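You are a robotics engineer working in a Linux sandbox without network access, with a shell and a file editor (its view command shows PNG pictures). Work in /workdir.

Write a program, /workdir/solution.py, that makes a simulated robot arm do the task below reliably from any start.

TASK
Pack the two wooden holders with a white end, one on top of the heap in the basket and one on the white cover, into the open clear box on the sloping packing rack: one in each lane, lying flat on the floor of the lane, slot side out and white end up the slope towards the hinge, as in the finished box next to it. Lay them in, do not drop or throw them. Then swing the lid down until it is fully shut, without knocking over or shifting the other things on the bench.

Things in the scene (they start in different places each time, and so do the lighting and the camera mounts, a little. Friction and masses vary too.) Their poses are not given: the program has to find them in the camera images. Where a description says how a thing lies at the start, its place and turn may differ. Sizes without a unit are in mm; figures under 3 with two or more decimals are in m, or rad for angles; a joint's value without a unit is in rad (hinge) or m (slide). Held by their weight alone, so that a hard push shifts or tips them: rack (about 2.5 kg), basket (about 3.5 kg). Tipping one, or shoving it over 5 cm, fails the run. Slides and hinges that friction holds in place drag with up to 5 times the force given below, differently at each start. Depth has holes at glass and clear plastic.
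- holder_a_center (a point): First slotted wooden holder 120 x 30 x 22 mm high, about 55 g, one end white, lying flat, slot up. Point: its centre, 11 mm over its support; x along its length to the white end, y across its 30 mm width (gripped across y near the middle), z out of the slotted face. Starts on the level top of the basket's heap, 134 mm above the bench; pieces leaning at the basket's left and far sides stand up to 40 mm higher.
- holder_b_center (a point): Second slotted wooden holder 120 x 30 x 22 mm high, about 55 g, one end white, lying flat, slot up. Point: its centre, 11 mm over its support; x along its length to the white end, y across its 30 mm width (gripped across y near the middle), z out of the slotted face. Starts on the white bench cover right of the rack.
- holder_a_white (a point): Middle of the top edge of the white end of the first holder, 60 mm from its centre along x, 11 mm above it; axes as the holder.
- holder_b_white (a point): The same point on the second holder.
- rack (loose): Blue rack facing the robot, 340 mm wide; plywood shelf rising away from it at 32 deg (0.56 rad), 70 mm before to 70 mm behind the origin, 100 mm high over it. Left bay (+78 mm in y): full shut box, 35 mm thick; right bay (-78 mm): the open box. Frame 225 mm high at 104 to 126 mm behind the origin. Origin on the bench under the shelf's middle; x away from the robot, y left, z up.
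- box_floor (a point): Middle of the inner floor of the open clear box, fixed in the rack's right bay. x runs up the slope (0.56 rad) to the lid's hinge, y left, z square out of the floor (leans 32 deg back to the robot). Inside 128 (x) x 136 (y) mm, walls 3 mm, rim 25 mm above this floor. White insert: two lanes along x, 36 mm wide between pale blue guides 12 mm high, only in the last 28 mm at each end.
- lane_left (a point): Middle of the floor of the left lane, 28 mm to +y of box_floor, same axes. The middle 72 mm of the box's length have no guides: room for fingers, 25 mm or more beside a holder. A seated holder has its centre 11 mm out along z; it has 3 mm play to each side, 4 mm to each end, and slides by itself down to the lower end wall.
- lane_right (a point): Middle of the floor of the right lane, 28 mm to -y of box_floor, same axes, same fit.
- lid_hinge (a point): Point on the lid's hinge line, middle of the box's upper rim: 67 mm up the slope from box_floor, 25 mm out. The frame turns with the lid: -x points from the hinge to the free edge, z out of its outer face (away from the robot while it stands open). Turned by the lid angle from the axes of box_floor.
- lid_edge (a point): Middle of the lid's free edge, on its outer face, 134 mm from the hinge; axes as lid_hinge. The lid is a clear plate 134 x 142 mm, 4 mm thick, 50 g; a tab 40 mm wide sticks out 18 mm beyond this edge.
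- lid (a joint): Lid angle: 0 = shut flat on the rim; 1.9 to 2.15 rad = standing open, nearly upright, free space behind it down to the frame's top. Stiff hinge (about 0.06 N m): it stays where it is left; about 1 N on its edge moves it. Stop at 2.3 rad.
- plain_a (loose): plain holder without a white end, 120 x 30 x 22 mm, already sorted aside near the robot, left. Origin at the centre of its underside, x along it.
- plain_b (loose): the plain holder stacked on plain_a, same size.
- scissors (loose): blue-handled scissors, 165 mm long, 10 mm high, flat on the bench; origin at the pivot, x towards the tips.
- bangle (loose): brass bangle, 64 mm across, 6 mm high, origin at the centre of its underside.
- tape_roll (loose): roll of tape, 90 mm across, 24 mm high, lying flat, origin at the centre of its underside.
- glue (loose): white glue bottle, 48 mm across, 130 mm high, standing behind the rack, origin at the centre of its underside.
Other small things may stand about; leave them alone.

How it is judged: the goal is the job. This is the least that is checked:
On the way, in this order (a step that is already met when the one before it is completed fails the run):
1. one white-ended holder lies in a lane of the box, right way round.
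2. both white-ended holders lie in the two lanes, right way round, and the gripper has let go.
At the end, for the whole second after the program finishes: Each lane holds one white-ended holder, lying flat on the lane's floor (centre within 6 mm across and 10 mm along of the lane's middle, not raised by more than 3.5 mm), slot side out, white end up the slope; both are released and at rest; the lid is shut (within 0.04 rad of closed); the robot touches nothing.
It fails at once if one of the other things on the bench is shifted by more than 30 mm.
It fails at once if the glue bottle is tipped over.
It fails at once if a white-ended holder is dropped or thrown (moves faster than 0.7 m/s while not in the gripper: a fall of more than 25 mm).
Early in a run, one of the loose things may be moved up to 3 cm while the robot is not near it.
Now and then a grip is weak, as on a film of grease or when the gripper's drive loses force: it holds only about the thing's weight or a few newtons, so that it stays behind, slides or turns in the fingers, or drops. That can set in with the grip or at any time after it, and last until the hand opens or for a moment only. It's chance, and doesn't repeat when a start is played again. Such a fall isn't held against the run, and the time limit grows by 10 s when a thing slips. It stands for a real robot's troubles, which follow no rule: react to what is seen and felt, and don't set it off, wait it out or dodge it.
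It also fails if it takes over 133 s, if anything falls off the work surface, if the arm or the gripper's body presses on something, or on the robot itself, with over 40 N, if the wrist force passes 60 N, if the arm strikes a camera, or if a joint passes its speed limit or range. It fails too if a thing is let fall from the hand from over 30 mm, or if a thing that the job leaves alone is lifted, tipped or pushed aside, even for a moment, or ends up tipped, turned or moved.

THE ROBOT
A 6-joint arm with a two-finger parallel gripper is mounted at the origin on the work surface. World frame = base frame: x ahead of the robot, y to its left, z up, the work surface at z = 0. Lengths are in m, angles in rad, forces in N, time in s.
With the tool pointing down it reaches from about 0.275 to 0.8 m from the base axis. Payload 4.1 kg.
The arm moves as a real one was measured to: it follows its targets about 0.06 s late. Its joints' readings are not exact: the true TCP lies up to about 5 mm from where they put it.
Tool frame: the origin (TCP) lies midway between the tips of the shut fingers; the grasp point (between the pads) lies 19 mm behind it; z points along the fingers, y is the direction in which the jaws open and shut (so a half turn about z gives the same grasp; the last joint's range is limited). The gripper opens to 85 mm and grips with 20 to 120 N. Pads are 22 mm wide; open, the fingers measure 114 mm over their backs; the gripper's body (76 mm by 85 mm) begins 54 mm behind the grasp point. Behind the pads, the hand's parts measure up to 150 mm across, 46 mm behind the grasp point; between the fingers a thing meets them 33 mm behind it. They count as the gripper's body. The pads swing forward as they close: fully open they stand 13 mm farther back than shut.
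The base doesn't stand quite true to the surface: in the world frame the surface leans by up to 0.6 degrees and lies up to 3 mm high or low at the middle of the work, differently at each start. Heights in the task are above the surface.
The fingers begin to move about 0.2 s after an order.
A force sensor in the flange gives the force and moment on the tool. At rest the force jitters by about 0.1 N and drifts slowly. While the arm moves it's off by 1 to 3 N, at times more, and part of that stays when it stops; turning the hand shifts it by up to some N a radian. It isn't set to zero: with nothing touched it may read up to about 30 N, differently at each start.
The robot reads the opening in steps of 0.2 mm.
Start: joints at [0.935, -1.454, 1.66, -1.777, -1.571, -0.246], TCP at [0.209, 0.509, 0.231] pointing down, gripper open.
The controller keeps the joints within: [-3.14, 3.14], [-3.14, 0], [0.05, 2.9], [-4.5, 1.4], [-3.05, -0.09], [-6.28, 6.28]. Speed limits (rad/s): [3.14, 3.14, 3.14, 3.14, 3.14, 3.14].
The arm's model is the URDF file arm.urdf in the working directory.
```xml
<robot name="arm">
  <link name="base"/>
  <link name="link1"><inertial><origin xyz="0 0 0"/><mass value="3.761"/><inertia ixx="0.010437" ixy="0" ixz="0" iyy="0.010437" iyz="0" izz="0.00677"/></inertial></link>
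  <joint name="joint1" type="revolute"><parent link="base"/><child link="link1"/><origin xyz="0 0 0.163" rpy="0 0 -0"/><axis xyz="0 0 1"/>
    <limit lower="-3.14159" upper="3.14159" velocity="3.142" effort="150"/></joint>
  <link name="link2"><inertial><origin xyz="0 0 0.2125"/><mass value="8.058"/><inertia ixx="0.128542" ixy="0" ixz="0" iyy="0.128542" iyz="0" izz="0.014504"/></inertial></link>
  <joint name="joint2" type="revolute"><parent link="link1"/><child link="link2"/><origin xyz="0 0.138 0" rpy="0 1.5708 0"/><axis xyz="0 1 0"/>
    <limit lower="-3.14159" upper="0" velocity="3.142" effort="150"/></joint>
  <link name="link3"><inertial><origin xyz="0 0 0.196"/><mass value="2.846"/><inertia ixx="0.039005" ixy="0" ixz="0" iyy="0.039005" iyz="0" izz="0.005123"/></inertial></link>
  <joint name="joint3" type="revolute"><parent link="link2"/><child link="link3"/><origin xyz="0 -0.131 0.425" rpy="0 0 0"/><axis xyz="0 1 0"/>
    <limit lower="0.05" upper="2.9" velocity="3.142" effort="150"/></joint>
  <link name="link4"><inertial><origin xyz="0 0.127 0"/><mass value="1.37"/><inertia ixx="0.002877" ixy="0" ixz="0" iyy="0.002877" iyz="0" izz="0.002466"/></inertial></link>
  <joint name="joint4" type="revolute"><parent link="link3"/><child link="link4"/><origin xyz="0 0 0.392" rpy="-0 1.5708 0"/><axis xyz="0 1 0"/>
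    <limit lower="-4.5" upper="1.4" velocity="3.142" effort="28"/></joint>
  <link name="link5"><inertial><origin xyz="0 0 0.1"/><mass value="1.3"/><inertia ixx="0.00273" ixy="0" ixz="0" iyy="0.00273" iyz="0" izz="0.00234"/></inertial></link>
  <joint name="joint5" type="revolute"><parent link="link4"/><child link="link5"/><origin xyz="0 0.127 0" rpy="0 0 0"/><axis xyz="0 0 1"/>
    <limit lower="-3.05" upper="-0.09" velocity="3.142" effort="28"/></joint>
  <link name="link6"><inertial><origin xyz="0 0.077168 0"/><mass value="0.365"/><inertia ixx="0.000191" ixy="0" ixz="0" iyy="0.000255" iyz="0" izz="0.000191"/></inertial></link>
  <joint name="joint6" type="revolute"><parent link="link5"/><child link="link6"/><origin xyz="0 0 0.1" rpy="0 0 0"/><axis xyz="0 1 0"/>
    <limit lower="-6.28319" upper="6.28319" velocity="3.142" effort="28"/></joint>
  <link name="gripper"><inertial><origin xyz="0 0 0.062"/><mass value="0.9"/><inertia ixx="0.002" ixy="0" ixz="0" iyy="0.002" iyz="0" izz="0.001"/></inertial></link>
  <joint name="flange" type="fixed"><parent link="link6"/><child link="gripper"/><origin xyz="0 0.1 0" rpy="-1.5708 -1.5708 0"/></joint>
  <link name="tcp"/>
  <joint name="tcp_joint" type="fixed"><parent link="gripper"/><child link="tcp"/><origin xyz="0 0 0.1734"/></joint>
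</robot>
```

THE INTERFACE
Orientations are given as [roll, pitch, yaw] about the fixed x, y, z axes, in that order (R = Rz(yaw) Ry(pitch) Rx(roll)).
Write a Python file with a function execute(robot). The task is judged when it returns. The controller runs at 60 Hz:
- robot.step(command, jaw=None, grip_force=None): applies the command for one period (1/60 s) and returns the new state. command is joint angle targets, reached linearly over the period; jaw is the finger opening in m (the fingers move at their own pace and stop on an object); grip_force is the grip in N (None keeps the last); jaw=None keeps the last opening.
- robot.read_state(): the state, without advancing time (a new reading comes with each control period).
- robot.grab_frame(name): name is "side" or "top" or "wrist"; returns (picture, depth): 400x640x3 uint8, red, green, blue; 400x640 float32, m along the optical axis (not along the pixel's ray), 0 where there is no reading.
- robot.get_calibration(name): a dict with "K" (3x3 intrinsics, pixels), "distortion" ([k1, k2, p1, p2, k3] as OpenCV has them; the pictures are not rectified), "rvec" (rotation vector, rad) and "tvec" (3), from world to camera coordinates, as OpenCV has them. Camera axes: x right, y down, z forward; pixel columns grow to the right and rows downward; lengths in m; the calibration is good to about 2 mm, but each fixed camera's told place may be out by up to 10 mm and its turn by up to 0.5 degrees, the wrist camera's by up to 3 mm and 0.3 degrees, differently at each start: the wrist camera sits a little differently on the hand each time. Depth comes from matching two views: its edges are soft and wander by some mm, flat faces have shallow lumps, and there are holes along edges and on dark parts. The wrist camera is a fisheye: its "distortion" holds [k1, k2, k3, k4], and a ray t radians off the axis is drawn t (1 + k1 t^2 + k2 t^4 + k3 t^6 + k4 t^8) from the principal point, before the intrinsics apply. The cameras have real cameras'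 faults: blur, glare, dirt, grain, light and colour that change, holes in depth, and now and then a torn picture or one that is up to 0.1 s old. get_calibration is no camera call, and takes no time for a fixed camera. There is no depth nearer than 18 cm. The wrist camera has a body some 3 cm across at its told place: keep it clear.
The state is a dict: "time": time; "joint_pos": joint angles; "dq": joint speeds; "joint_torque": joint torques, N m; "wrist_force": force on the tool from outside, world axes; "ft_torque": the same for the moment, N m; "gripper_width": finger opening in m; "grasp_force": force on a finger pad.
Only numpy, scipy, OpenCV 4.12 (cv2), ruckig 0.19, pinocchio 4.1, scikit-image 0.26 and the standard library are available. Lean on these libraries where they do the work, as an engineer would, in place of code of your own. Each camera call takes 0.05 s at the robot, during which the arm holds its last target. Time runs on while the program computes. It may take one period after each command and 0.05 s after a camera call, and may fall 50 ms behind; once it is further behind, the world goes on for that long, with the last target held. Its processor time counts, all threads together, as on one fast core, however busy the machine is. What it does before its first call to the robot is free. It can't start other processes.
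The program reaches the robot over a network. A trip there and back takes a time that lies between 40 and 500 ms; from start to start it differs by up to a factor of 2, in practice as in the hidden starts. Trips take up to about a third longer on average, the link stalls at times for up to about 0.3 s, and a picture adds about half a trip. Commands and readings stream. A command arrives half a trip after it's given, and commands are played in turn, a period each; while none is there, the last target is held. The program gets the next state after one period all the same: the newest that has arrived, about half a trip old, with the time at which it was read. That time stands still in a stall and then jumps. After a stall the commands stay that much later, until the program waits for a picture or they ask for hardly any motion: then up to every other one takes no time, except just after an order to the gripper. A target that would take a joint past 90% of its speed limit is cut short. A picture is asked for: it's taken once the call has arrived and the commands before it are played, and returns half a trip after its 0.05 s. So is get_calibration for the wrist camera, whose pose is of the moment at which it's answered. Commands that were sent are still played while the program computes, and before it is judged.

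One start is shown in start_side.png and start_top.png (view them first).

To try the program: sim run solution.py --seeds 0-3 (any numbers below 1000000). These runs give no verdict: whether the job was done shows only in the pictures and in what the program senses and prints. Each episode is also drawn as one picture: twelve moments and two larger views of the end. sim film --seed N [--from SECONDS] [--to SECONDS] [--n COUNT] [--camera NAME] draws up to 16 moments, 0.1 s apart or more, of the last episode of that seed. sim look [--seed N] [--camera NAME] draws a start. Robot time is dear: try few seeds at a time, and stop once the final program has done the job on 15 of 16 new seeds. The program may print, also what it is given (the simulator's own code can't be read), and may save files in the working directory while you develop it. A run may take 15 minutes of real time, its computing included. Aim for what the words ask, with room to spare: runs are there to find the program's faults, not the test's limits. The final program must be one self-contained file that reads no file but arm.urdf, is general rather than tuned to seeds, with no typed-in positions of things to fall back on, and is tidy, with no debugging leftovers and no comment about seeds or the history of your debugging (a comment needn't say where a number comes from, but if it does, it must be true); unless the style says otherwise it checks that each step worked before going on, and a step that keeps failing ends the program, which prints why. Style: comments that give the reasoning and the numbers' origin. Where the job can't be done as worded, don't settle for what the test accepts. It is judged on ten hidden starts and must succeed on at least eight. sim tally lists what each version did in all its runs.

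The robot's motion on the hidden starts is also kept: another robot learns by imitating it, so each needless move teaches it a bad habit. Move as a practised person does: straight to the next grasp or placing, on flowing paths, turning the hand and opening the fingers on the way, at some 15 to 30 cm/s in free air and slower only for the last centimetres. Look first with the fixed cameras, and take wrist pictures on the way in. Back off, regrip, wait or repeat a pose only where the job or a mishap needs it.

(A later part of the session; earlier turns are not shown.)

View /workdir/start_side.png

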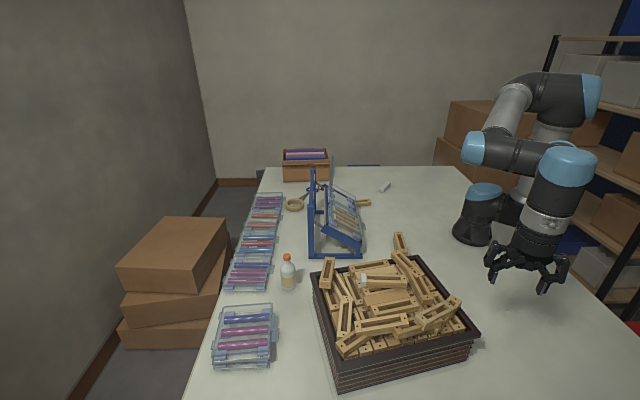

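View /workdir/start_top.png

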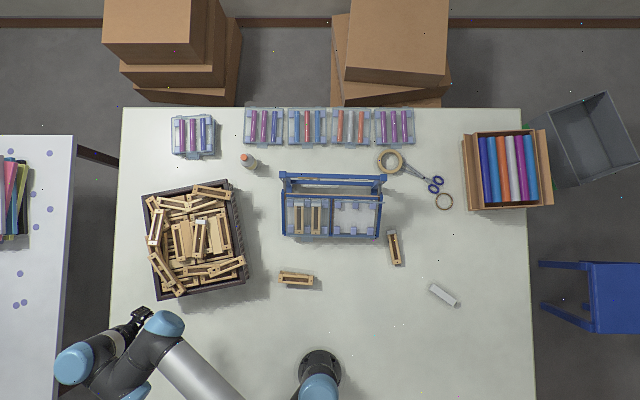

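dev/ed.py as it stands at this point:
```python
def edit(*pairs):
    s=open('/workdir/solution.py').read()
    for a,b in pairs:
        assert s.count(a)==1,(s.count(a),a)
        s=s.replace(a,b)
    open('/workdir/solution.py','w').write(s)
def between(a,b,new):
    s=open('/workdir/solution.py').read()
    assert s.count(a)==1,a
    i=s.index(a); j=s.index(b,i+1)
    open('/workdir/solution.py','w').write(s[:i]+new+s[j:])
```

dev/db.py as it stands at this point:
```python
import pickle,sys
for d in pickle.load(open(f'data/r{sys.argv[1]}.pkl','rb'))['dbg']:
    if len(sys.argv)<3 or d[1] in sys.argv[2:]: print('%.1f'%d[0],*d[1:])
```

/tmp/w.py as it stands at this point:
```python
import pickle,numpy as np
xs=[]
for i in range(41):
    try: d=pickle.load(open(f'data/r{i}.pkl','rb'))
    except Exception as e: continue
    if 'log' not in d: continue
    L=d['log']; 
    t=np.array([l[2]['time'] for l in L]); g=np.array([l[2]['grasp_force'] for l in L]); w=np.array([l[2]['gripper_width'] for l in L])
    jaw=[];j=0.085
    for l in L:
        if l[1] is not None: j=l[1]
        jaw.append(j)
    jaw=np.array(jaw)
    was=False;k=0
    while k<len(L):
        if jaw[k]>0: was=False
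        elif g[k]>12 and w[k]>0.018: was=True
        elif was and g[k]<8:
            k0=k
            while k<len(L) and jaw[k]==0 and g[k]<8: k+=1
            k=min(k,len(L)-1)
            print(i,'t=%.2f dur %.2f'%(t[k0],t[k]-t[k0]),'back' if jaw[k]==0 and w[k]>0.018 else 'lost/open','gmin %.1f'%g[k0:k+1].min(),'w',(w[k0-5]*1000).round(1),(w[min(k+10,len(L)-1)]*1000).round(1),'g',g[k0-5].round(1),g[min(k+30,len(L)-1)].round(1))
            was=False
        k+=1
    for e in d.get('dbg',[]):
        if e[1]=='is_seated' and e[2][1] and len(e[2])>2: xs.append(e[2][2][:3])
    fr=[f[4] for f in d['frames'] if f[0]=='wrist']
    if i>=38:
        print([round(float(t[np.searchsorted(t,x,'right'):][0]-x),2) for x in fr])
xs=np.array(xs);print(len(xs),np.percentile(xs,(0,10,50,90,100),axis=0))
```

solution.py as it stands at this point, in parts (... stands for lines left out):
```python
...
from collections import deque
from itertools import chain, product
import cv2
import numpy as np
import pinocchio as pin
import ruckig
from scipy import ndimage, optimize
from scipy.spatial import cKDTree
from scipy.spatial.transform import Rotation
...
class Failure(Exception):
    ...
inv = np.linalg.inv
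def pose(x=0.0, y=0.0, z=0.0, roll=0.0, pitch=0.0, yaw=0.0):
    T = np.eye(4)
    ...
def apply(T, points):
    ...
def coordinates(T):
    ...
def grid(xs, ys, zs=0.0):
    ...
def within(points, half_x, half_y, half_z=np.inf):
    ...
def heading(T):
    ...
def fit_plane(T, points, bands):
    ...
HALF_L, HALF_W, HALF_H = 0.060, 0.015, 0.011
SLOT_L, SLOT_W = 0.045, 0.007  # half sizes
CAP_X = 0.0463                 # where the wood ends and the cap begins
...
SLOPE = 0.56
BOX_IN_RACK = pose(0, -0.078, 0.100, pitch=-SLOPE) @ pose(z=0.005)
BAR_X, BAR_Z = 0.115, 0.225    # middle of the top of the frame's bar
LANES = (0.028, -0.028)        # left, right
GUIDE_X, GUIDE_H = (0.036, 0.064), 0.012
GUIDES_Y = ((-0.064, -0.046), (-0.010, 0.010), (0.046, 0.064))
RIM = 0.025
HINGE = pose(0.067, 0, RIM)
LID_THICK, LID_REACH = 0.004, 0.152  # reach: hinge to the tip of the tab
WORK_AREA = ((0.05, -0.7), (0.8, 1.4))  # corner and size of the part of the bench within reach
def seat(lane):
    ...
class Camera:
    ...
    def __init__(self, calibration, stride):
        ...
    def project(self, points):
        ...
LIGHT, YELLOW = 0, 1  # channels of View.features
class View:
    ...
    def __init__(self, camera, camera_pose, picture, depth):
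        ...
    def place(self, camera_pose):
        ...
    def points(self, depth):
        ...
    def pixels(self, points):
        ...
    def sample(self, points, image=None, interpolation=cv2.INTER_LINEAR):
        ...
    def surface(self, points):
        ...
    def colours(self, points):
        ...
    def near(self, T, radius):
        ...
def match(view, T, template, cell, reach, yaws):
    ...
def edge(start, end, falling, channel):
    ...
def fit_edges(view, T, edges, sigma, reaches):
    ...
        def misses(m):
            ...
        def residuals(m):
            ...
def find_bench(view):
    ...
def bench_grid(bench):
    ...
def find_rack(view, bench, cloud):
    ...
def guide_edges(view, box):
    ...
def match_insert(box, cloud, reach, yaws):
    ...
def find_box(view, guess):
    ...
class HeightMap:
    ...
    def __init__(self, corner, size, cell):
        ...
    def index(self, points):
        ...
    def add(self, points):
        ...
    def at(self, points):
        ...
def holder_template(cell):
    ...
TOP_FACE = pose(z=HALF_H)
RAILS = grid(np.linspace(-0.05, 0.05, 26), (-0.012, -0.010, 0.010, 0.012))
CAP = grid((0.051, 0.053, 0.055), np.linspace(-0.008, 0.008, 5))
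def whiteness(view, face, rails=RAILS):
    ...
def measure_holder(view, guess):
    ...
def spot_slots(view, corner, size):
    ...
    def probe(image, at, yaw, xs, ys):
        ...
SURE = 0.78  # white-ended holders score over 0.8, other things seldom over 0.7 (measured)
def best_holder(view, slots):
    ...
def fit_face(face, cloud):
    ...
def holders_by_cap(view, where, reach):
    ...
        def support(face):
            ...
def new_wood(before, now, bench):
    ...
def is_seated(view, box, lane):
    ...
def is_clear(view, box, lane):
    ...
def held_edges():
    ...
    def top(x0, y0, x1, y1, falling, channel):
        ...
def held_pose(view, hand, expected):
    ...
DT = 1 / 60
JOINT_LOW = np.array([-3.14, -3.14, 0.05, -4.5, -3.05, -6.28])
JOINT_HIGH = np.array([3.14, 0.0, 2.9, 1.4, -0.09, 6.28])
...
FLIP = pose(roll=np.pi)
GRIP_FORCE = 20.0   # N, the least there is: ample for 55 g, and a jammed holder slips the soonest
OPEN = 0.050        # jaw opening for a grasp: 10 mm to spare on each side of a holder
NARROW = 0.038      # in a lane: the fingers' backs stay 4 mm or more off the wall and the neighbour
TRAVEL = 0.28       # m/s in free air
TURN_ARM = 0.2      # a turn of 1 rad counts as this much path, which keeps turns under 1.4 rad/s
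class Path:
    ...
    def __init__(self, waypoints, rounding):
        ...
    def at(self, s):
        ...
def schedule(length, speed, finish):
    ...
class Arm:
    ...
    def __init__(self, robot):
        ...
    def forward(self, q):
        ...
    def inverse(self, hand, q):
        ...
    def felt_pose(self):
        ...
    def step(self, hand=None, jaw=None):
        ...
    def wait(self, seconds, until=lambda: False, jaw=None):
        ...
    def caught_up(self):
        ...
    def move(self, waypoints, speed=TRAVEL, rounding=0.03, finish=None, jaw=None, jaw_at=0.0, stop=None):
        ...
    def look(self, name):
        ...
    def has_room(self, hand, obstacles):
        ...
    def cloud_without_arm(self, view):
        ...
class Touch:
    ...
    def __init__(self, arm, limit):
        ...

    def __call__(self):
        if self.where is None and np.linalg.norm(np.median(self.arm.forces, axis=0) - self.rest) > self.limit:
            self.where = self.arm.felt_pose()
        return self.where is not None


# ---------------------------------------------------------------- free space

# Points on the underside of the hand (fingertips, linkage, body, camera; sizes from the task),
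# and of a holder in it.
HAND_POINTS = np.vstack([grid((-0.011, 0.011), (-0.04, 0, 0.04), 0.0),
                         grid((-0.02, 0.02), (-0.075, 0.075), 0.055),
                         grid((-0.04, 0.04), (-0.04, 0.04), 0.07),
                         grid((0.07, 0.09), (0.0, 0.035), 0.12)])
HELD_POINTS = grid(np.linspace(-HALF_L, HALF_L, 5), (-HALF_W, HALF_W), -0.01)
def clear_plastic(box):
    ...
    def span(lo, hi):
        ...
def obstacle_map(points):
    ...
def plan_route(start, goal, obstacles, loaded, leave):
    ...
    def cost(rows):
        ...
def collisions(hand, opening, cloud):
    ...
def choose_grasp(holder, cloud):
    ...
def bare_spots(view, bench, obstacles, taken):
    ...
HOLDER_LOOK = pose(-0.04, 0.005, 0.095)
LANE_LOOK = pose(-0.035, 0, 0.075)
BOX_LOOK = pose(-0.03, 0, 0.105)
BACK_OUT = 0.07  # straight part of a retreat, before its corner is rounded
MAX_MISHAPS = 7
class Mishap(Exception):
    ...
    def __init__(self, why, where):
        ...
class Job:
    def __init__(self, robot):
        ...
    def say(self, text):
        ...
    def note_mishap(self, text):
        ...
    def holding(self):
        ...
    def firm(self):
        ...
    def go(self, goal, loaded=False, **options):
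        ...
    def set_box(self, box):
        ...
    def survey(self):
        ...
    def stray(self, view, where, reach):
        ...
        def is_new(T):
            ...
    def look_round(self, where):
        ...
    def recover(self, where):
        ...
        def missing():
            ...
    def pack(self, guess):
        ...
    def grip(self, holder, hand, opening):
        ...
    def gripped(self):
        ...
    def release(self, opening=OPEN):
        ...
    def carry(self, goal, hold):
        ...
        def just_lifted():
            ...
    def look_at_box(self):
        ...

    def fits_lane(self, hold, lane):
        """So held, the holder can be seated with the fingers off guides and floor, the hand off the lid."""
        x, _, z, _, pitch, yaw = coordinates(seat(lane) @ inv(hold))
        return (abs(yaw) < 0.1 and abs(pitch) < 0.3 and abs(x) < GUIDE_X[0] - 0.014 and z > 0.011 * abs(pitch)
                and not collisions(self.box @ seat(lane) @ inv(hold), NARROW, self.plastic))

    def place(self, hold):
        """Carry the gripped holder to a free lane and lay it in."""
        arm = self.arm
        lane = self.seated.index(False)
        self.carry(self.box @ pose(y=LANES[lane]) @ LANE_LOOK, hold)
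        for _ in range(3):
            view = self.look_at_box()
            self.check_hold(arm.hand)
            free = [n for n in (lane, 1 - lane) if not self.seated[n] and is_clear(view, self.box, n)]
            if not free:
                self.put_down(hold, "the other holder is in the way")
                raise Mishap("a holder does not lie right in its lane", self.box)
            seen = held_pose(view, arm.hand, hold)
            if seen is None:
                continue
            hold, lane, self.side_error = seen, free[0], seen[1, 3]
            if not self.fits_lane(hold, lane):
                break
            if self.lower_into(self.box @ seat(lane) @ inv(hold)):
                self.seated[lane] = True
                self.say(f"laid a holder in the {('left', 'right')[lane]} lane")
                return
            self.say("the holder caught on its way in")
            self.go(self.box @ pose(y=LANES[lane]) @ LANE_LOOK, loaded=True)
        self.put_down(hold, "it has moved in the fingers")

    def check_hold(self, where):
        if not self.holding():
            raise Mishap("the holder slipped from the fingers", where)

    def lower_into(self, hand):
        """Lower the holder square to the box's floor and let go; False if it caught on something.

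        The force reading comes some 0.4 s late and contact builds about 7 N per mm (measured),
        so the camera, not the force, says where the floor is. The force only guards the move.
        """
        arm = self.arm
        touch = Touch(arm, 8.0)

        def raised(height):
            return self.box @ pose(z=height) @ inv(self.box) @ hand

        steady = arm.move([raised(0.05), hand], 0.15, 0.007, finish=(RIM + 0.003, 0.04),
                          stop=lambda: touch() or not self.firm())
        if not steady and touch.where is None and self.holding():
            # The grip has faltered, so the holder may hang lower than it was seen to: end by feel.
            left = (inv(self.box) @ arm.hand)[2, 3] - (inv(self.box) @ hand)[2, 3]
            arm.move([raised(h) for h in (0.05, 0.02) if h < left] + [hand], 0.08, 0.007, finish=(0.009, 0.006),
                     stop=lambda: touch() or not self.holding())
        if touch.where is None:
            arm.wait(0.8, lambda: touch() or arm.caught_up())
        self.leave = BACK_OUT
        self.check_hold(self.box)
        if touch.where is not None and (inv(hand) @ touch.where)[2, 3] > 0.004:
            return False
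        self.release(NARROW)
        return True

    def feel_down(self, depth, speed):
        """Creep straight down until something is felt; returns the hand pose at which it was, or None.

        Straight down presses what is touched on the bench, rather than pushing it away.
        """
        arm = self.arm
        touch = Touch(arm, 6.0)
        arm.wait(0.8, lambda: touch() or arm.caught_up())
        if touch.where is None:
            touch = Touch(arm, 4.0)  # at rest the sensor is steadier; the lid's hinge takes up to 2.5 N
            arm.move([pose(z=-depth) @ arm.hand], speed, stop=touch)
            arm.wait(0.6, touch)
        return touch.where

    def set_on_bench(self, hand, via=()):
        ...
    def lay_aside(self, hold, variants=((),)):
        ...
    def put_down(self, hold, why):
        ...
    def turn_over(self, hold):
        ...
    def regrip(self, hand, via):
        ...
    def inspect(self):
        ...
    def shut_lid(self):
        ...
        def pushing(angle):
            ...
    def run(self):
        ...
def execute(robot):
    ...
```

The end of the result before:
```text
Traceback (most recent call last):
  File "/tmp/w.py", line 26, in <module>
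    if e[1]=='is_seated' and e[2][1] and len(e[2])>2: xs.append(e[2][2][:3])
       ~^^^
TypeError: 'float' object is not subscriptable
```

```bash
cd /workdir && sed -i "s/if e\[1\]=='is_seated' and/if isinstance(e,tuple) and len(e)>2 and e[1]=='is_seated' and/" /tmp/w.py && python3 /tmp/w.py
```

```text
3 t=16.17 dur 1.05 lost/open gmin 0.0 w 29.5 0.0 g 25.6 0.0
4 t=14.84 dur 0.98 lost/open gmin 0.0 w 29.5 0.0 g 25.9 0.0
5 t=6.85 dur 0.10 back gmin 5.9 w 29.5 29.2 g 25.0 32.2
5 t=65.96 dur 1.90 lost/open gmin 0.0 w 29.5 0.0 g 25.1 0.0
12 t=7.48 dur 2.32 lost/open gmin 0.0 w 29.5 0.0 g 24.8 0.0
14 t=7.92 dur 2.94 lost/open gmin 0.0 w 29.5 0.0 g 25.0 0.0
15 t=7.23 dur 4.08 lost/open gmin 0.0 w 29.5 0.0 g 25.1 0.0
16 t=5.12 dur 0.96 lost/open gmin 0.0 w 29.5 0.0 g 25.0 0.0
16 t=12.04 dur 4.25 lost/open gmin 0.0 w 29.5 0.0 g 24.9 0.0
17 t=5.51 dur 1.11 lost/open gmin 0.0 w 29.5 0.0 g 25.3 0.0
18 t=15.73 dur 0.13 back gmin 3.6 w 29.5 29.0 g 25.8 31.6
18 t=22.58 dur 0.10 back gmin 3.5 w 29.5 29.2 g 25.5 31.7
19 t=8.23 dur 1.32 lost/open gmin 0.0 w 29.5 0.0 g 24.8 0.0
20 t=7.71 dur 0.83 lost/open gmin 0.0 w 29.5 0.0 g 25.0 0.0
21 t=17.77 dur 3.07 lost/open gmin 0.0 w 29.5 0.0 g 25.4 0.0
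23 t=40.88 dur 0.03 back gmin 7.4 w 21.6 21.6 g 31.7 32.2
25 t=16.72 dur 1.04 lost/open gmin 0.0 w 29.5 0.0 g 25.2 0.0
26 t=20.51 dur 0.08 back gmin 3.8 w 29.5 29.2 g 25.4 31.8
29 t=5.61 dur 0.93 lost/open gmin 0.0 w 29.5 0.0 g 25.4 0.0
29 t=20.47 dur 0.07 back gmin 3.6 w 29.5 29.2 g 25.7 32.1
38 t=15.44 dur 1.11 lost/open gmin 0.0 w 29.5 0.0 g 20.6 0.0
Traceback (most recent call last):
  File "/tmp/w.py", line 29, in <module>
    print([round(float(t[np.searchsorted(t,x,'right'):][0]-x),2) for x in fr])
                       ~~~~~~~~~~~~~~~~~~~~~~~~~~~~~~~~^^^
IndexError: index 0 is out of bounds for axis 0 with size 0
```

```bash
cd /workdir && sed -i "s/for x in fr\])/for x in fr if x<t[-1]])/" /tmp/w.py && python3 /tmp/w.py | tail -8; for a in "5 6.7 7.6" "18 15.5 16.4" "26 20.3 21.2"; do python3 dev/lg.py $a 3; echo; done; cat dev/lg.py
```

```text
39 t=91.15 dur 0.10 back gmin 4.1 w 29.5 29.2 g 19.9 27.4
[0.64, 0.83, 0.63, 0.65, 0.68, 0.78, 0.66, 0.67, 0.69, 0.75, 0.73]
[0.7, 0.73, 0.62, 0.73, 0.68]
110 [[-3.   -2.8  -1.  ]
 [-3.   -0.1  -0.4 ]
 [-2.95  0.1  -0.2 ]
 [-2.    1.1   0.  ]
 [-1.9   2.    0.1 ]]
6.71 [426.5 191.7 208.5] [406.9 325.3 211.2] [ 3.5 -5.8 -0.6] None 29.5 25.0
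6.77 [429.  178.7 207.7] [409.1 309.8 210.9] [ 1.3 -7.  -1.8] None 29.5 25.0
6.82 [432.1 166.1 206.5] [411.  296.5 210.7] [ 3.  -5.8 -1.7] None 29.7 10.6
6.87 [436.1 153.9 204.4] [413.  283.2 210.4] [ 3.4 -3.8 -3.3] None 29.9 6.8
6.92 [441.1 142.3 201.6] [414.9 269.9 210.2] [ 3.4 -5.6 -2.2] None 29.9 6.0
6.95 [447.1 131.2 197.9] [416.2 261.1 210. ] [ 4.4 -4.3 -3.9] None 29.2 32.4
7.00 [453.8 120.5 193.6] [418.1 247.8 209.8] [ 4.3 -5.3 -1.5] None 29.2 32.2
7.05 [460.9 110.1 188.9] [420.  234.5 209.5] [ 3.3 -5.2 -0.9] None 29.2 32.2
7.12 [468.3  99.7 184. ] [422.9 214.6 209.1] [ 1.3 -6.8 -0.2] None 29.2 32.2
7.17 [475.8  89.5 179. ] [424.9 201.4 208.8] [-0.1 -4.6  0. ] None 29.2 32.2
7.22 [483.2  79.2 174. ] [426.8 190.5 208.4] [ 2.  -6.2 -0.5] None 29.2 32.2
7.28 [490.7  69.  169. ] [429.9 175.5 207.4] [ 1.9 -7.5  1. ] None 29.2 32.2
7.33 [497.9  59.2 164.2] [433.2 163.  206. ] [ 1.5 -5.7  0.8] None 29.2 32.2
7.37 [504.3  50.4 159.9] [436.7 153.  204.2] [ 2.4 -5.5 -0.2] None 29.2 32.2
7.41 [509.8  42.9 156.3] [440.9 143.3 201.9] [ 1.2 -7.4  0.6] None 29.2 32.2
7.47 [514.1  37.  153.4] [448.9 128.5 196.9] [ 2.8 -5.9 -0.8] None 29.2 32.2
7.53 [517.4  32.5 151.2] [455.7 117.9 192.5] [ 0.3 -6.4  0.1] None 29.2 32.2
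7.57 [519.6  29.4 149.7] [461.7 109.2 188.5] [ 1.1 -6.4 -0.9] None 29.2 32.2

15.51 [ 414.7 -401.2   17. ] [ 414.8 -401.4    9.6] [ 2.1  6.6 -0.1] None 29.5 25.8
15.56 [ 414.7 -401.    23.2] [ 414.8 -401.4    9.6] [2.5 6.3 0.4] None 29.5 25.8
15.59 [ 414.7 -400.7   31.3] [ 414.8 -401.4    9.6] [2.3 6.6 0.1] None 29.5 25.8
15.66 [ 414.8 -399.9   40.9] [ 414.8 -401.4    9.6] [2.3 6.  0. ] None 29.5 25.8
15.71 [ 415.1 -398.3   51.7] [ 414.8 -401.4    9.6] [ 2.1  6.2 -1.7] None 29.7 11.4
15.73 [ 415.7 -394.9   62.2] [ 414.8 -401.3    9.7] [ 2.2  6.5 -2.4] None 29.9 5.6
15.80 [ 416.5 -391.    69.2] [ 414.7 -401.2   10.9] [ 2.2  6.6 -3.1] None 29.9 3.9
15.85 [ 417.1 -388.5   72.3] [ 414.6 -401.    13.7] [ 1.9  6.7 -3.6] None 29.9 3.6
15.91 [ 417.2 -388.1   72.8] [ 414.5 -400.9   19.3] [ 1.4  7.3 -3.7] None 29.0 31.6
15.96 [ 417.2 -388.1   72.8] [ 414.5 -400.6   26.2] [ 2.   6.6 -1.4] None 29.0 31.6
16.01 [ 417.2 -388.1   72.8] [ 414.6 -400.2   35. ] [ 3.5  7.2 -2.5] None 29.0 31.6
16.05 [ 417.2 -388.1   72.8] [ 414.8 -399.4   43.4] [ 2.7  5.3 -2.4] None 29.0 31.6
16.11 [ 417.2 -388.1   72.8] [ 415.3 -396.9   56. ] [ 3.2  6.1 -0.8] None 29.0 31.6
16.16 [ 417.2 -388.1   72.8] [ 416.2 -393.5   65.3] [2.8 6.2 0. ] None 29.0 31.6
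16.21 [ 417.2 -388.1   72.8] [ 417.  -390.3   71. ] [3.1 7.5 1.3] None 29.0 31.6
16.25 [ 417.2 -388.1   72.8] [ 417.3 -388.7   72.9] [ 2.9  7.8 -0.2] None 29.0 31.6
16.31 [ 417.2 -388.1   72.8] [ 417.3 -388.1   73.2] [ 2.8  6.5 -1.7] None 29.0 31.6
16.35 [ 417.2 -388.1   72.7] [ 417.2 -388.1   73.1] [ 3.   6.6 -1.6] None 29.0 31.6
16.38 [ 417.1 -388.3   71.8] [ 417.2 -388.    73. ] [ 3.   6.4 -1.6] None 29.0 31.6

20.31 [430.7 -56.9 137. ] [ 408.6 -120.7   75.1] [11.  -2.5  1.6] None 29.5 25.4
20.37 [442.8 -53.8 139.5] [ 407.  -114.7   85.5] [11.5 -5.4  1.9] None 29.5 25.4
20.42 [455.5 -51.  141.8] [ 405.3 -108.2   93.2] [ 7.9 -2.8  0.3] None 29.5 25.4
20.47 [468.5 -48.2 144.1] [ 403.4 -101.1  100.1] [ 9.8 -2.6  1.2] None 29.5 25.4
20.51 [481.4 -45.5 146.3] [401.9 -94.9 105.6] [10.5 -3.6  1.3] None 29.9 5.7
20.56 [493.4 -43.  148.3] [400.7 -87.5 111.8] [ 8. -3.  1.] None 29.9 4.0
20.62 [503.9 -40.9 150.1] [400.7 -79.2 118.5] [ 8.2 -3.9  1.2] None 29.2 31.8
20.67 [512.5 -39.1 151.6] [402.8 -72.9 123.8] [ 7.3 -4.3  0.4] None 29.2 31.8
20.72 [519.2 -37.7 152.7] [407.4 -67.4 128.4] [ 7.4 -4.2  0.4] None 29.2 31.8
20.75 [524.  -36.7 153.6] [412.  -64.2 131. ] [ 7.1 -3.2 -0.2] None 29.2 31.8
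20.80 [527.  -36.1 154.1] [420.9 -60.2 134.5] [ 9.  -2.8  0.8] None 29.2 31.8
20.85 [528.3 -35.8 154.3] [431.8 -56.7 137.4] [ 5.6 -3.2  2. ] None 29.2 31.8
20.88 [528.6 -35.8 154.3] [437.7 -55.1 138.7] [ 4.7 -3.2  1.7] None 29.2 31.8
20.93 [528.6 -35.8 154.3] [450.2 -52.2 141.1] [ 8.4 -5.5  2.4] None 29.2 31.8
21.01 [528.6 -35.8 154.3] [471.8 -47.6 144.8] [ 9.3 -4.8  2.7] None 29.2 31.8
21.06 [528.6 -35.8 154.3] [484.4 -44.9 146.8] [ 8.9 -4.3  3. ] None 29.2 31.8

import pickle,sys,numpy as np
sys.path.insert(0,'dev')
from lib import fk
d=pickle.load(open(f'data/r{sys.argv[1]}.pkl','rb'))
a,b=float(sys.argv[2]),float(sys.argv[3]); st=int(sys.argv[4]) if len(sys.argv)>4 else 4
for q,j,s in [l for l in d['log'] if a<=l[2]['time']<=b][::st]:
    print('%.2f'%s['time'],(fk(q)[:3,3]*1000).round(1),(fk(s['joint_pos'])[:3,3]*1000).round(1),s['wrist_force'].round(1),j,round(s['gripper_width']*1000,1),round(s['grasp_force'],1))
```

```bash
cd /workdir && cat > /tmp/w2.py <<'E'
import pickle,numpy as np
for i in range(10,41):
    try: d=pickle.load(open(f'data/r{i}.pkl','rb'))
    except Exception as e: continue
    L=d['log']
    t=np.array([l[2]['time'] for l in L]); g=np.array([l[2]['grasp_force'] for l in L])
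    out=[]
    for e in d.get('dbg',[]):
        if isinstance(e,tuple) and len(e)>2 and e[1]=='held_pose':
            k=np.searchsorted(t,e[0]-0.1)-10; k1=k
            while k1<len(L) and not (L[k1][1] or 0)>0 and k1<k+170: k1+=1
            s=g[k:k1]-g[k]
            out.append('%.0f[%+.1f %+.1f]'%(g[k],s.min(),s.max()))
    print(i,*out)
E
python3 /tmp/w2.py; sim film --seed 106 --from 20.9 --to 21.6 --n 8 --camera wrist; cat dev/f_drop.py; cat dev/mk_f.py
```

```text
10 25[-0.0 +0.0] 25[-0.0 +0.0]
11 25[-0.0 +0.0] 26[-0.0 +0.0]
12
13 25[-0.0 +0.0] 26[-25.6 +0.0]
14 25[-0.0 +0.3] 25[-0.0 +0.0]
15
16 25[-24.9 +0.0]
17 25[-0.0 +0.0] 25[-0.0 +1.0]
18 25[-0.0 +0.0] 32[+0.0 +0.1]
19 25[-0.0 +0.0] 25[-0.0 +0.2]
20 25[-0.0 +0.0] 13[-0.0 +0.0]
21 25[-0.0 +0.0] 25[-0.0 +0.0] 25[+0.0 +0.0]
22 25[+0.0 +0.0] 25[-0.0 +0.2]
23 25[-0.0 +0.0] 25[-0.0 +0.0]
24 25[-0.0 +0.3] 26[-0.0 +1.0]
25 26[-0.0 +0.0] 25[-0.0 +0.0]
26 25[+0.0 +0.0] 32[-0.0 +0.0] 25[-0.0 +0.0]
27 25[-0.0 +3.9] 26[-0.0 +0.0] 25[-0.0 +0.0] 25[+0.0 +10.1] 27[-0.0 +0.4]
28 25[-0.0 +0.0] 26[-0.0 +0.1]
29 25[-0.0 +0.1] 32[+0.0 +0.0]
30 21[-4.0 +0.0] 20[-0.0 +0.0]
31 20[-0.0 +0.0] 20[-0.0 +0.0] 22[-0.0 +0.0] 20[+0.0 +0.0]
32 20[+0.0 +0.0] 20[+0.0 +0.0] 20[-0.0 +0.0] 20[-0.0 +0.0]
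33 20[-0.0 +3.5] 21[-0.0 +0.0] 20[-0.0 +0.0] 20[+0.0 +13.1] 25[+0.0 +0.3]
34 20[-0.0 +0.0] 20[-0.0 +0.0]
35 20[-0.0 +0.0] 20[-0.0 +0.4] 24[-0.0 +0.1]
36 20[-0.0 +0.4] 20[-0.0 +1.1]
37 20[+0.0 +0.0] 20[-0.0 +0.8]
38 20[-0.0 +0.0] 20[-0.0 +0.1]
39 20[-0.0 +0.0] 27[+0.0 +0.0]
40 21[-0.0 +1.6] 20[-0.0 +1.7]
picture: /workdir/pics/part_5_106.png

import random
_F=dict(grips=0,n=None,prev=None,when=random.Random().uniform(0.6,2.4),which=random.Random().choice((1,2)))
def FAULT(s,q,jaw,f):
    F=_F
    if jaw is not None:
        if jaw==0 and F['prev']!=0:
            F['grips']+=1
            if F['grips']==F['which']: F['n']=-45; print('drop',F['which'],round(F['when'],2))
        F['prev']=jaw
    if F['n'] is not None:
        F['n']+=1; k=F['n']-int(F['when']*60)
        if k==0: return q,0.0315,f
        if k==14: F['n']=None; return q,0.0,f
    return q,jaw,f
import sys
s=open('solution.py').read()
def rep(a,b):
    global s
    assert a in s,a
    s=s.replace(a,b,1)
m=sys.argv[1]
if m=='hold':   # the real grip differs from the believed one
    rep("        self.grip(holder, hand, opening)","""        import random; R=random.Random(); self.n=getattr(self,'n',0)+1
        e=pose(R.uniform(-.014,.014),0,R.uniform(0.002,.007),pitch=R.uniform(-.45,.45)) if self.n in (1,3) else pose()
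        print('true hold',fmt(inv(hand@e)@holder))
        self.grip(holder, hand@e, opening)""")
    rep("            if seen is None:","            print('seen',fmt(seen))\n            if seen is None:")
if m=='miss':   # first attempt of each holder aims wrong
    rep("if self.lower_into(self.box @ seat(lane) @ inv(hold)):","""self.k=getattr(self,'k',0)+1
            if self.lower_into(self.box @ {1:pose(.008),3:pose(0,-.008)}.get(self.k,pose()) @ seat(lane) @ inv(hold)):""")
if m=='askew':  # let go early and askew
    rep("if self.lower_into(self.box @ seat(lane) @ inv(hold)):","""self.k=getattr(self,'k',0)+1; import random; R=random.Random(); e=pose(R.uniform(-.006,.006),R.uniform(-.015,.015),.024,yaw=R.uniform(-.35,.35)) if self.k==%s else pose(); print(fmt(e))
            if self.lower_into(self.box @ seat(lane) @ e @ inv(hold)):"""%sys.argv[2])
open('dev/try.py','w').write(s+open('dev/rec.py').read())
```

```bash
cd /workdir && python3 - <<'E'
import cv2,numpy as np
a=cv2.imread('pics/part_5_106.png'); print(a.shape)
h,w=a.shape[0]//2,a.shape[1]//4
def t(k):
    r,c=divmod(k,4); return cv2.resize(a[r*h+int(h*.33):r*h+int(h*.62),c*w+int(w*.36):c*w+int(w*.62)],None,fx=1800/w,fy=1800/w,interpolation=cv2.INTER_CUBIC)
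cv2.imwrite('pics/a.png',np.vstack([np.hstack([t(k) for k in range(r*4,r*4+4)]) for r in (0,1)]))
E
```

View /workdir/pics/a.png

```text
(900, 1200, 3)
```

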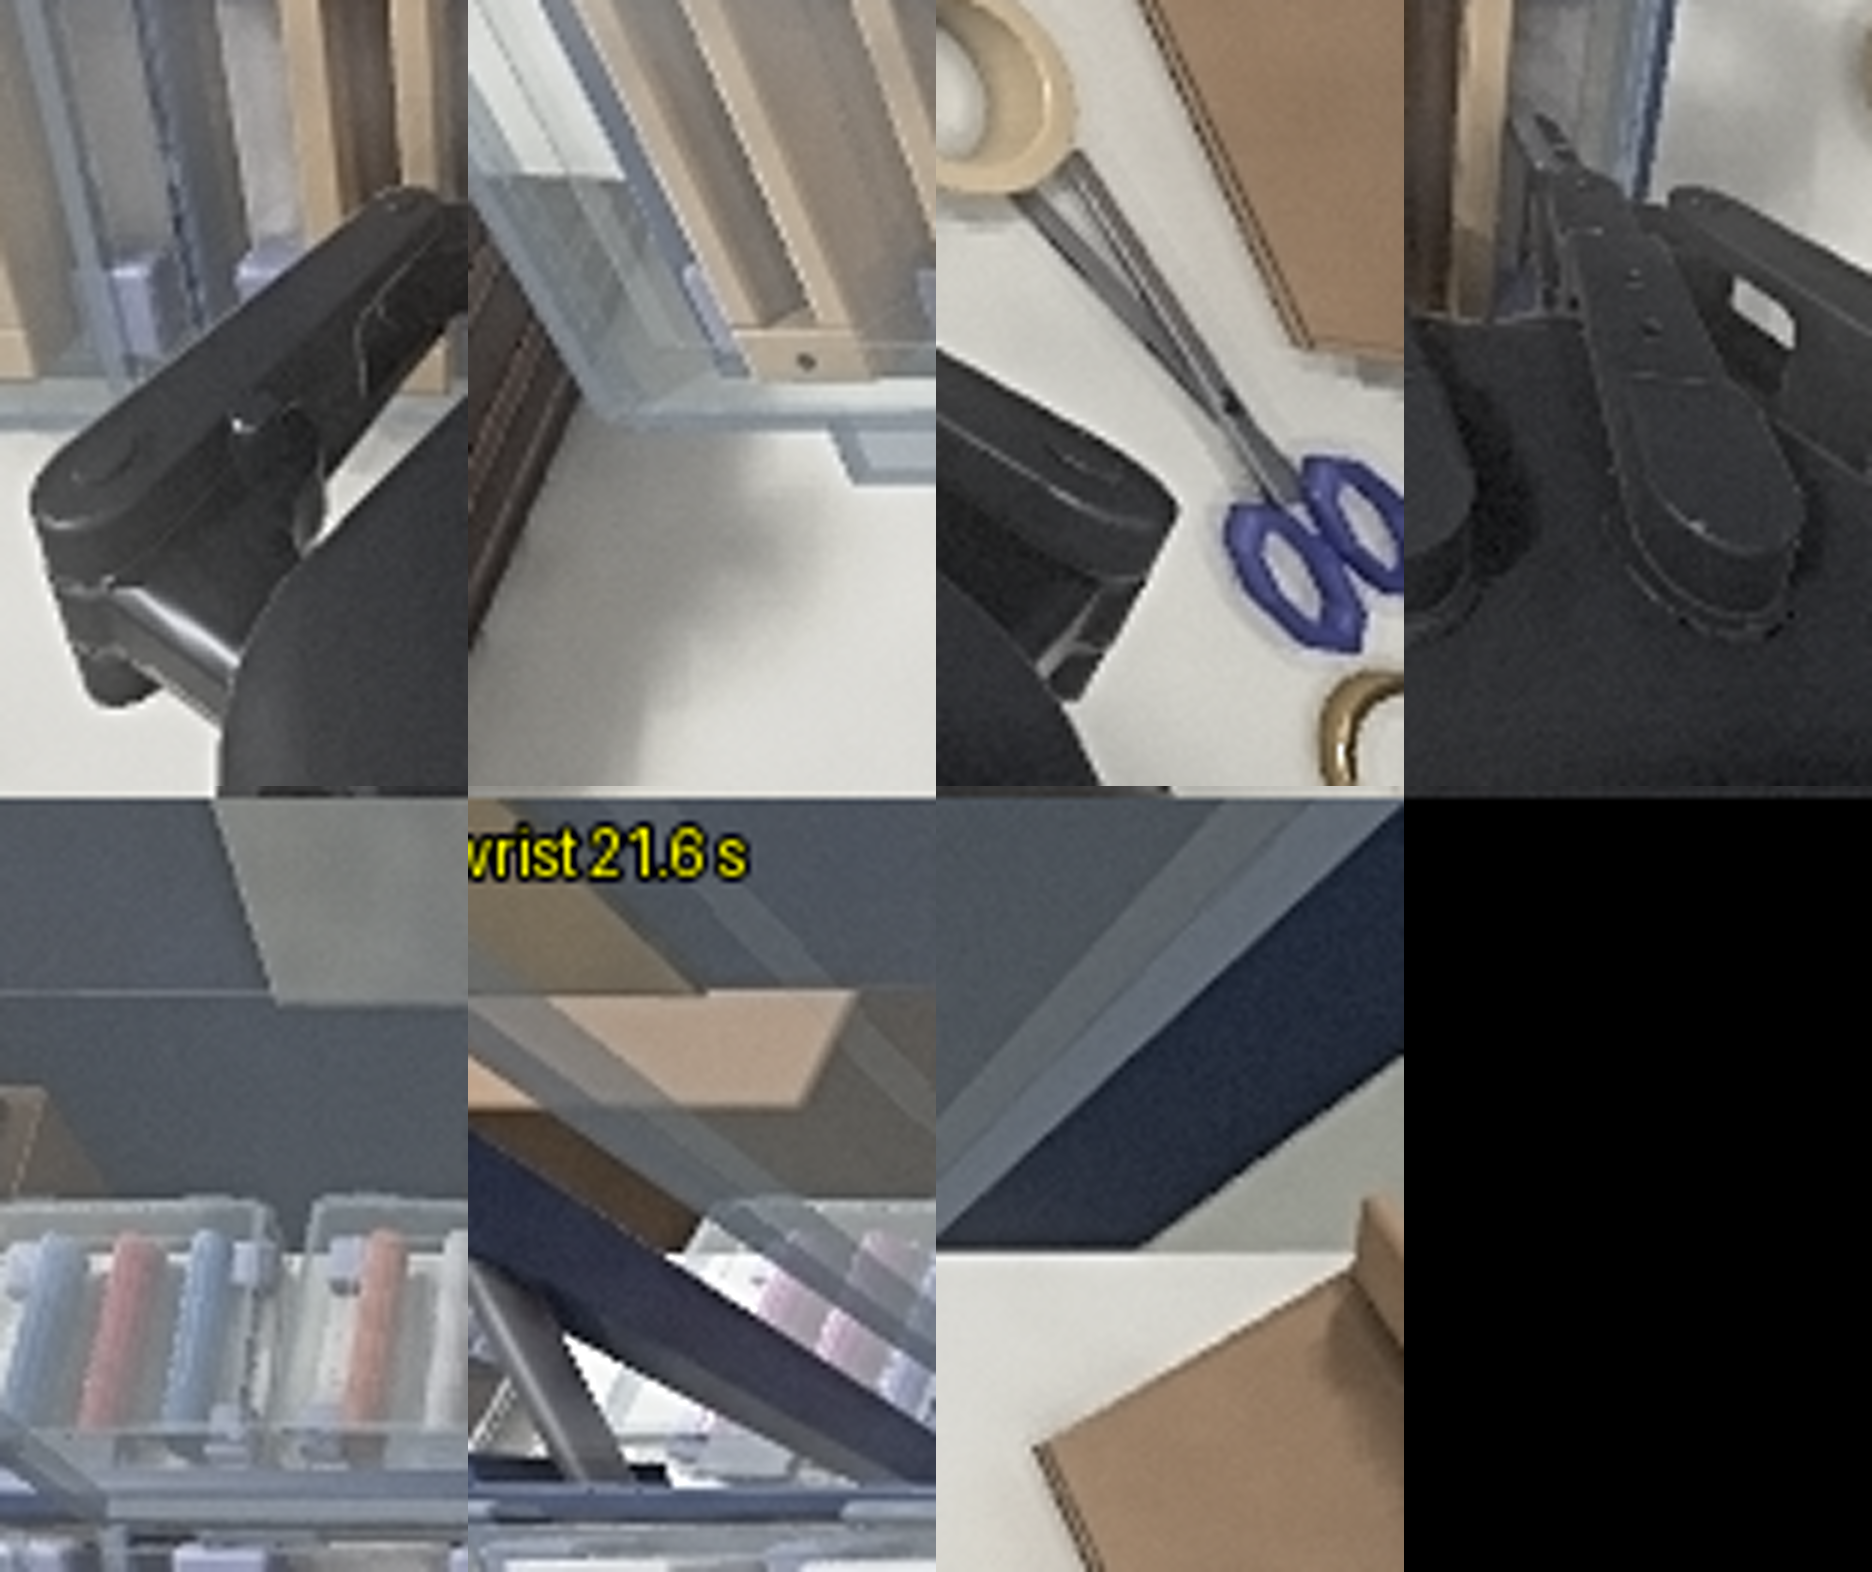

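```bash
cd /workdir && python3 - <<'E'
import cv2,numpy as np
a=cv2.imread('pics/part_5_106.png')
h,w=300,400
def t(k):
    r,c=divmod(k,3); return cv2.resize(a[r*h+110:r*h+170,c*w+150:c*w+250],None,fx=4.5,fy=4.5,interpolation=cv2.INTER_CUBIC)
cv2.imwrite('pics/a.png',np.vstack([np.hstack([t(k) for k in range(r*4,r*4+4)]) for r in (0,1)]))
for k in range(8):
    im=t(k).astype(float); y=im[...,2]-im[...,0]
    res=[]
    for x0 in (110,285):
        p=y[:, x0-25:x0+25].mean(1); d=np.diff(p); res.append(int(d[60:200].argmax()+60))
    print(k,res)
E
```

View /workdir/pics/a.png

```text
0 [150, 136]
1 [150, 136]
2 [150, 136]
3 [150, 136]
4 [150, 136]
5 [150, 136]
6 [150, 136]
7 [145, 141]
```

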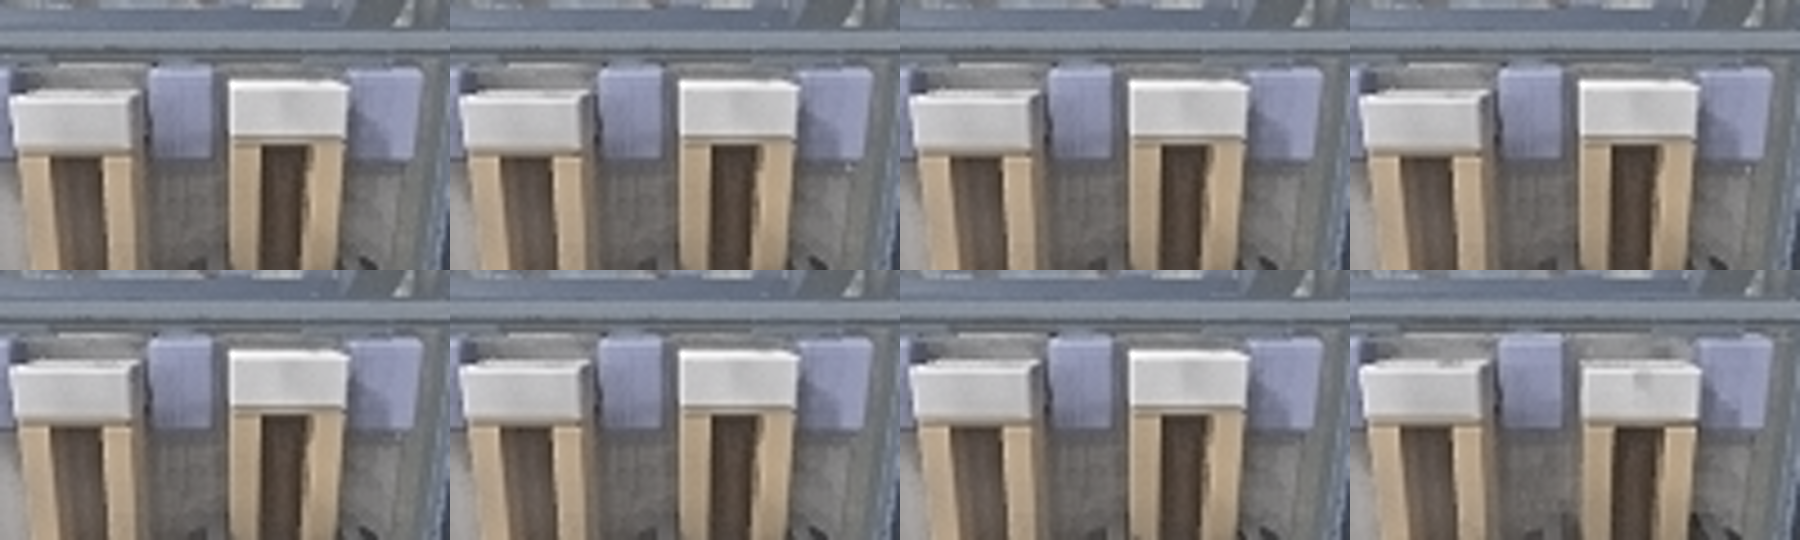

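```bash
cd /workdir && cp solution.py dev/v20.py && python3 - <<'E'
import sys; sys.path.insert(0,'dev')
from ed import edit,between
between("    def place(self, hold):","    def check_hold(self, where):",'''    def place(self, hold):
        """Carry the gripped holder to a free lane and lay it in."""
        arm = self.arm
        lane = self.seated.index(False)
        self.carry(self.box @ pose(y=LANES[lane]) @ LANE_LOOK, hold)
        for _ in range(4):
            slipped = Slip(arm)
            view = self.look_at_box()
            self.check_hold(arm.hand)
            free = [n for n in (lane, 1 - lane) if not self.seated[n] and is_clear(view, self.box, n)]
            if not free:
                self.put_down(hold, "the other holder is in the way")
                raise Mishap("a holder does not lie right in its lane", self.box)
            seen = held_pose(view, arm.hand, hold)
            if seen is None or slipped():
                self.say("the holder is not held as expected: looking again")
                continue
            hold, lane, self.side_error = seen, free[0], seen[1, 3]
            if not self.fits_lane(hold, lane):
                break
            # Holders at rest against the lower wall are seen 3 mm down the lane, not 4 (measured).
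            if self.lower_into(self.box @ pose(0.001) @ seat(lane) @ inv(hold), slipped):
                self.seated[lane] = True
                self.say(f"laid a holder in the {('left', 'right')[lane]} lane")
                return
            self.say("the holder slipped or caught on its way in")
            self.go(self.box @ pose(y=LANES[lane]) @ LANE_LOOK, loaded=True)
        self.put_down(hold, "it has moved in the fingers")

''')
between("    def lower_into(self, hand):","    def feel_down(self",'''    def lower_into(self, hand, slipped):
        """Lower the holder square to the box's floor and let go; False if it needs another look.

        The force reading comes some 0.4 s late and contact builds about 7 N per mm (measured),
        so the camera, not the force, says where the floor is. The force only guards the move.
        """
        arm = self.arm
        touch = Touch(arm, 8.0)

        def settle():
            arm.wait(0.8, lambda: touch() or arm.caught_up())

        steady = arm.move([self.box @ pose(z=0.05) @ inv(self.box) @ hand, hand], 0.15, 0.007,
                          finish=(RIM + 0.003, 0.04), stop=lambda: touch() or slipped())
        left = self.box[:3, 2] @ (arm.hand - hand)[:3, 3]
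        if left < RIM and touch.where is None:
            settle()
            if not steady and touch.where is None and self.holding():
                # It is between the walls, but may hang up to 9 mm lower than it was seen to: end by feel.
                arm.move([hand], 0.04, finish=(0.009, 0.006), stop=lambda: touch() or not self.holding())
                settle()
            left = 0.0
        self.leave = max(BACK_OUT - left, 0.0)
        self.check_hold(self.box)
        if left >= RIM or touch.where is not None and (inv(hand) @ touch.where)[2, 3] > 0.004:
            return False
        self.release(NARROW)
        return True

''')
edit(('''# ---------------------------------------------------------------- free space
''','''class Slip:
    """Stop condition: the pads' force has changed, so the holder may have moved between them.

    A grip can give way for as little as 0.1 s, and no readings come for 0.6 s round a picture.
    But the pads then take hold anew with some 7 N more, while in an undisturbed placing their
    force stays within 2 N (all measured).
    """

    def __init__(self, arm):
        self.arm, self.rest = arm, arm.state["grasp_force"]

    def __call__(self):
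        return abs(self.arm.state["grasp_force"] - self.rest) > 3.0


# ---------------------------------------------------------------- free space
'''))
E
python3 -c "import ast;ast.parse(open('solution.py').read())"; grep -n "class Slip" -B6 solution.py
```

```text
810-    def __call__(self):
811-        if self.where is None and np.linalg.norm(np.median(self.arm.forces, axis=0) - self.rest) > self.limit:
812-            self.where = self.arm.felt_pose()
813-        return self.where is not None
814-
815-
816:class Slip:
```

```bash
cd /workdir && python3 - <<'E'
import sys; sys.path.insert(0,'dev')
from ed import edit
edit(('''                settle()
            left = 0.0
''','''                settle()
'''))
E
cat > dev/mk_slip.py <<'E'
import sys
s=open('solution.py').read()
a,b=map(int,sys.argv[1:3])
s=s.replace("        for _ in range(4):\n            slipped","        _F['n']=-_F['delays'].pop(0) if _F['delays'] else None\n        for _ in range(4):\n            slipped")
f='''
_F=dict(n=None,delays=[%d,%d])
def FAULT(s,q,jaw,f):
    F=_F
    if F['n'] is not None:
        F['n']+=1
        if F['n']==1: print('pulse',round(s.st['time'],2)); return q,0.0302,f
        if F['n']==5: F['n']=None; return q,0.0,27.0
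    return q,jaw,f
'''%(a,b)
open('dev/try.py','w').write(s+open('dev/rec.py').read()+f)
E
python3 dev/mk_slip.py 3 14 && sim run dev/try.py --seeds 34 | tail -16; python3 dev/db.py 41 held_pose;  python3 dev/mk_slip.py 34 62 && sim run dev/try.py --seeds 35 | tail -16; python3 dev/db.py 42 held_pose
```

```text
seed 34: ran (35.4 s, 0.8 s of it while the program computed)
  peaks (forces smoothed over 0.04 s; joint_speed as a share of its limit): {'wrist_N': 23.35, 'joint_speed': 0.49}
  printed:
    pulse 8.05
      8.8 s  the holder is not held as expected: looking again
     12.1 s  laid a holder in the left lane
    pulse 21.01
     21.5 s  the holder slipped or caught on its way in
     25.5 s  laid a holder in the right lane
     33.7 s  lid shut: felt the rim +0.4 mm from where it was seen
    saved r41
seed 34 drawn, picture: /workdir/pics/film_67_34.png
1 run
8.8 held_pose ([0.7, 2.5, 6.7, 0.0, -0.0, 0.1], [0.0, 0.0, 7.0, 0.0, 0.0, 0.0])
9.7 held_pose ([-5.5, 2.4, -2.6, 0.0, 1.1, 0.0], [0.0, 0.0, 7.0, 0.0, 0.0, 0.0])
20.8 held_pose ([0.1, 2.5, 7.6, -0.0, -0.1, -0.2], [-0.0, 0.0, 7.0, 0.0, 0.0, 0.0])
23.1 held_pose ([-7.9, 2.6, -2.2, -0.0, 2.8, -0.2], [0.1, 2.5, 7.6, -0.0, -0.1, -0.2])
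seed 35: ran (33.27 s, 0.69 s of it while the program computed)
  peaks (forces smoothed over 0.04 s; joint_speed as a share of its limit): {'wrist_N': 18.52, 'joint_speed': 0.41}
  printed:
    pulse 9.01
     12.5 s  laid a holder in the left lane
    pulse 20.31
     21.1 s  the holder slipped or caught on its way in
     24.9 s  laid a holder in the right lane
     31.6 s  lid shut: felt the rim +2.2 mm from where it was seen
    saved r42
seed 35 drawn, picture: /workdir/pics/film_68_35.png
1 run
8.5 held_pose ([-0.2, 0.7, 6.5, 0.0, -0.0, 0.2], [0.0, 0.0, 7.0, 0.0, -0.0, 0.0])
19.3 held_pose ([-9.7, 0.7, 6.6, 0.0, 0.0, 0.2], [-10.0, 0.0, 7.0, 0.0, -0.0, 0.0])
22.6 held_pose ([-14.1, 0.6, -1.6, -0.0, 1.2, 0.2], [-9.7, 0.7, 6.6, 0.0, 0.0, 0.2])
```

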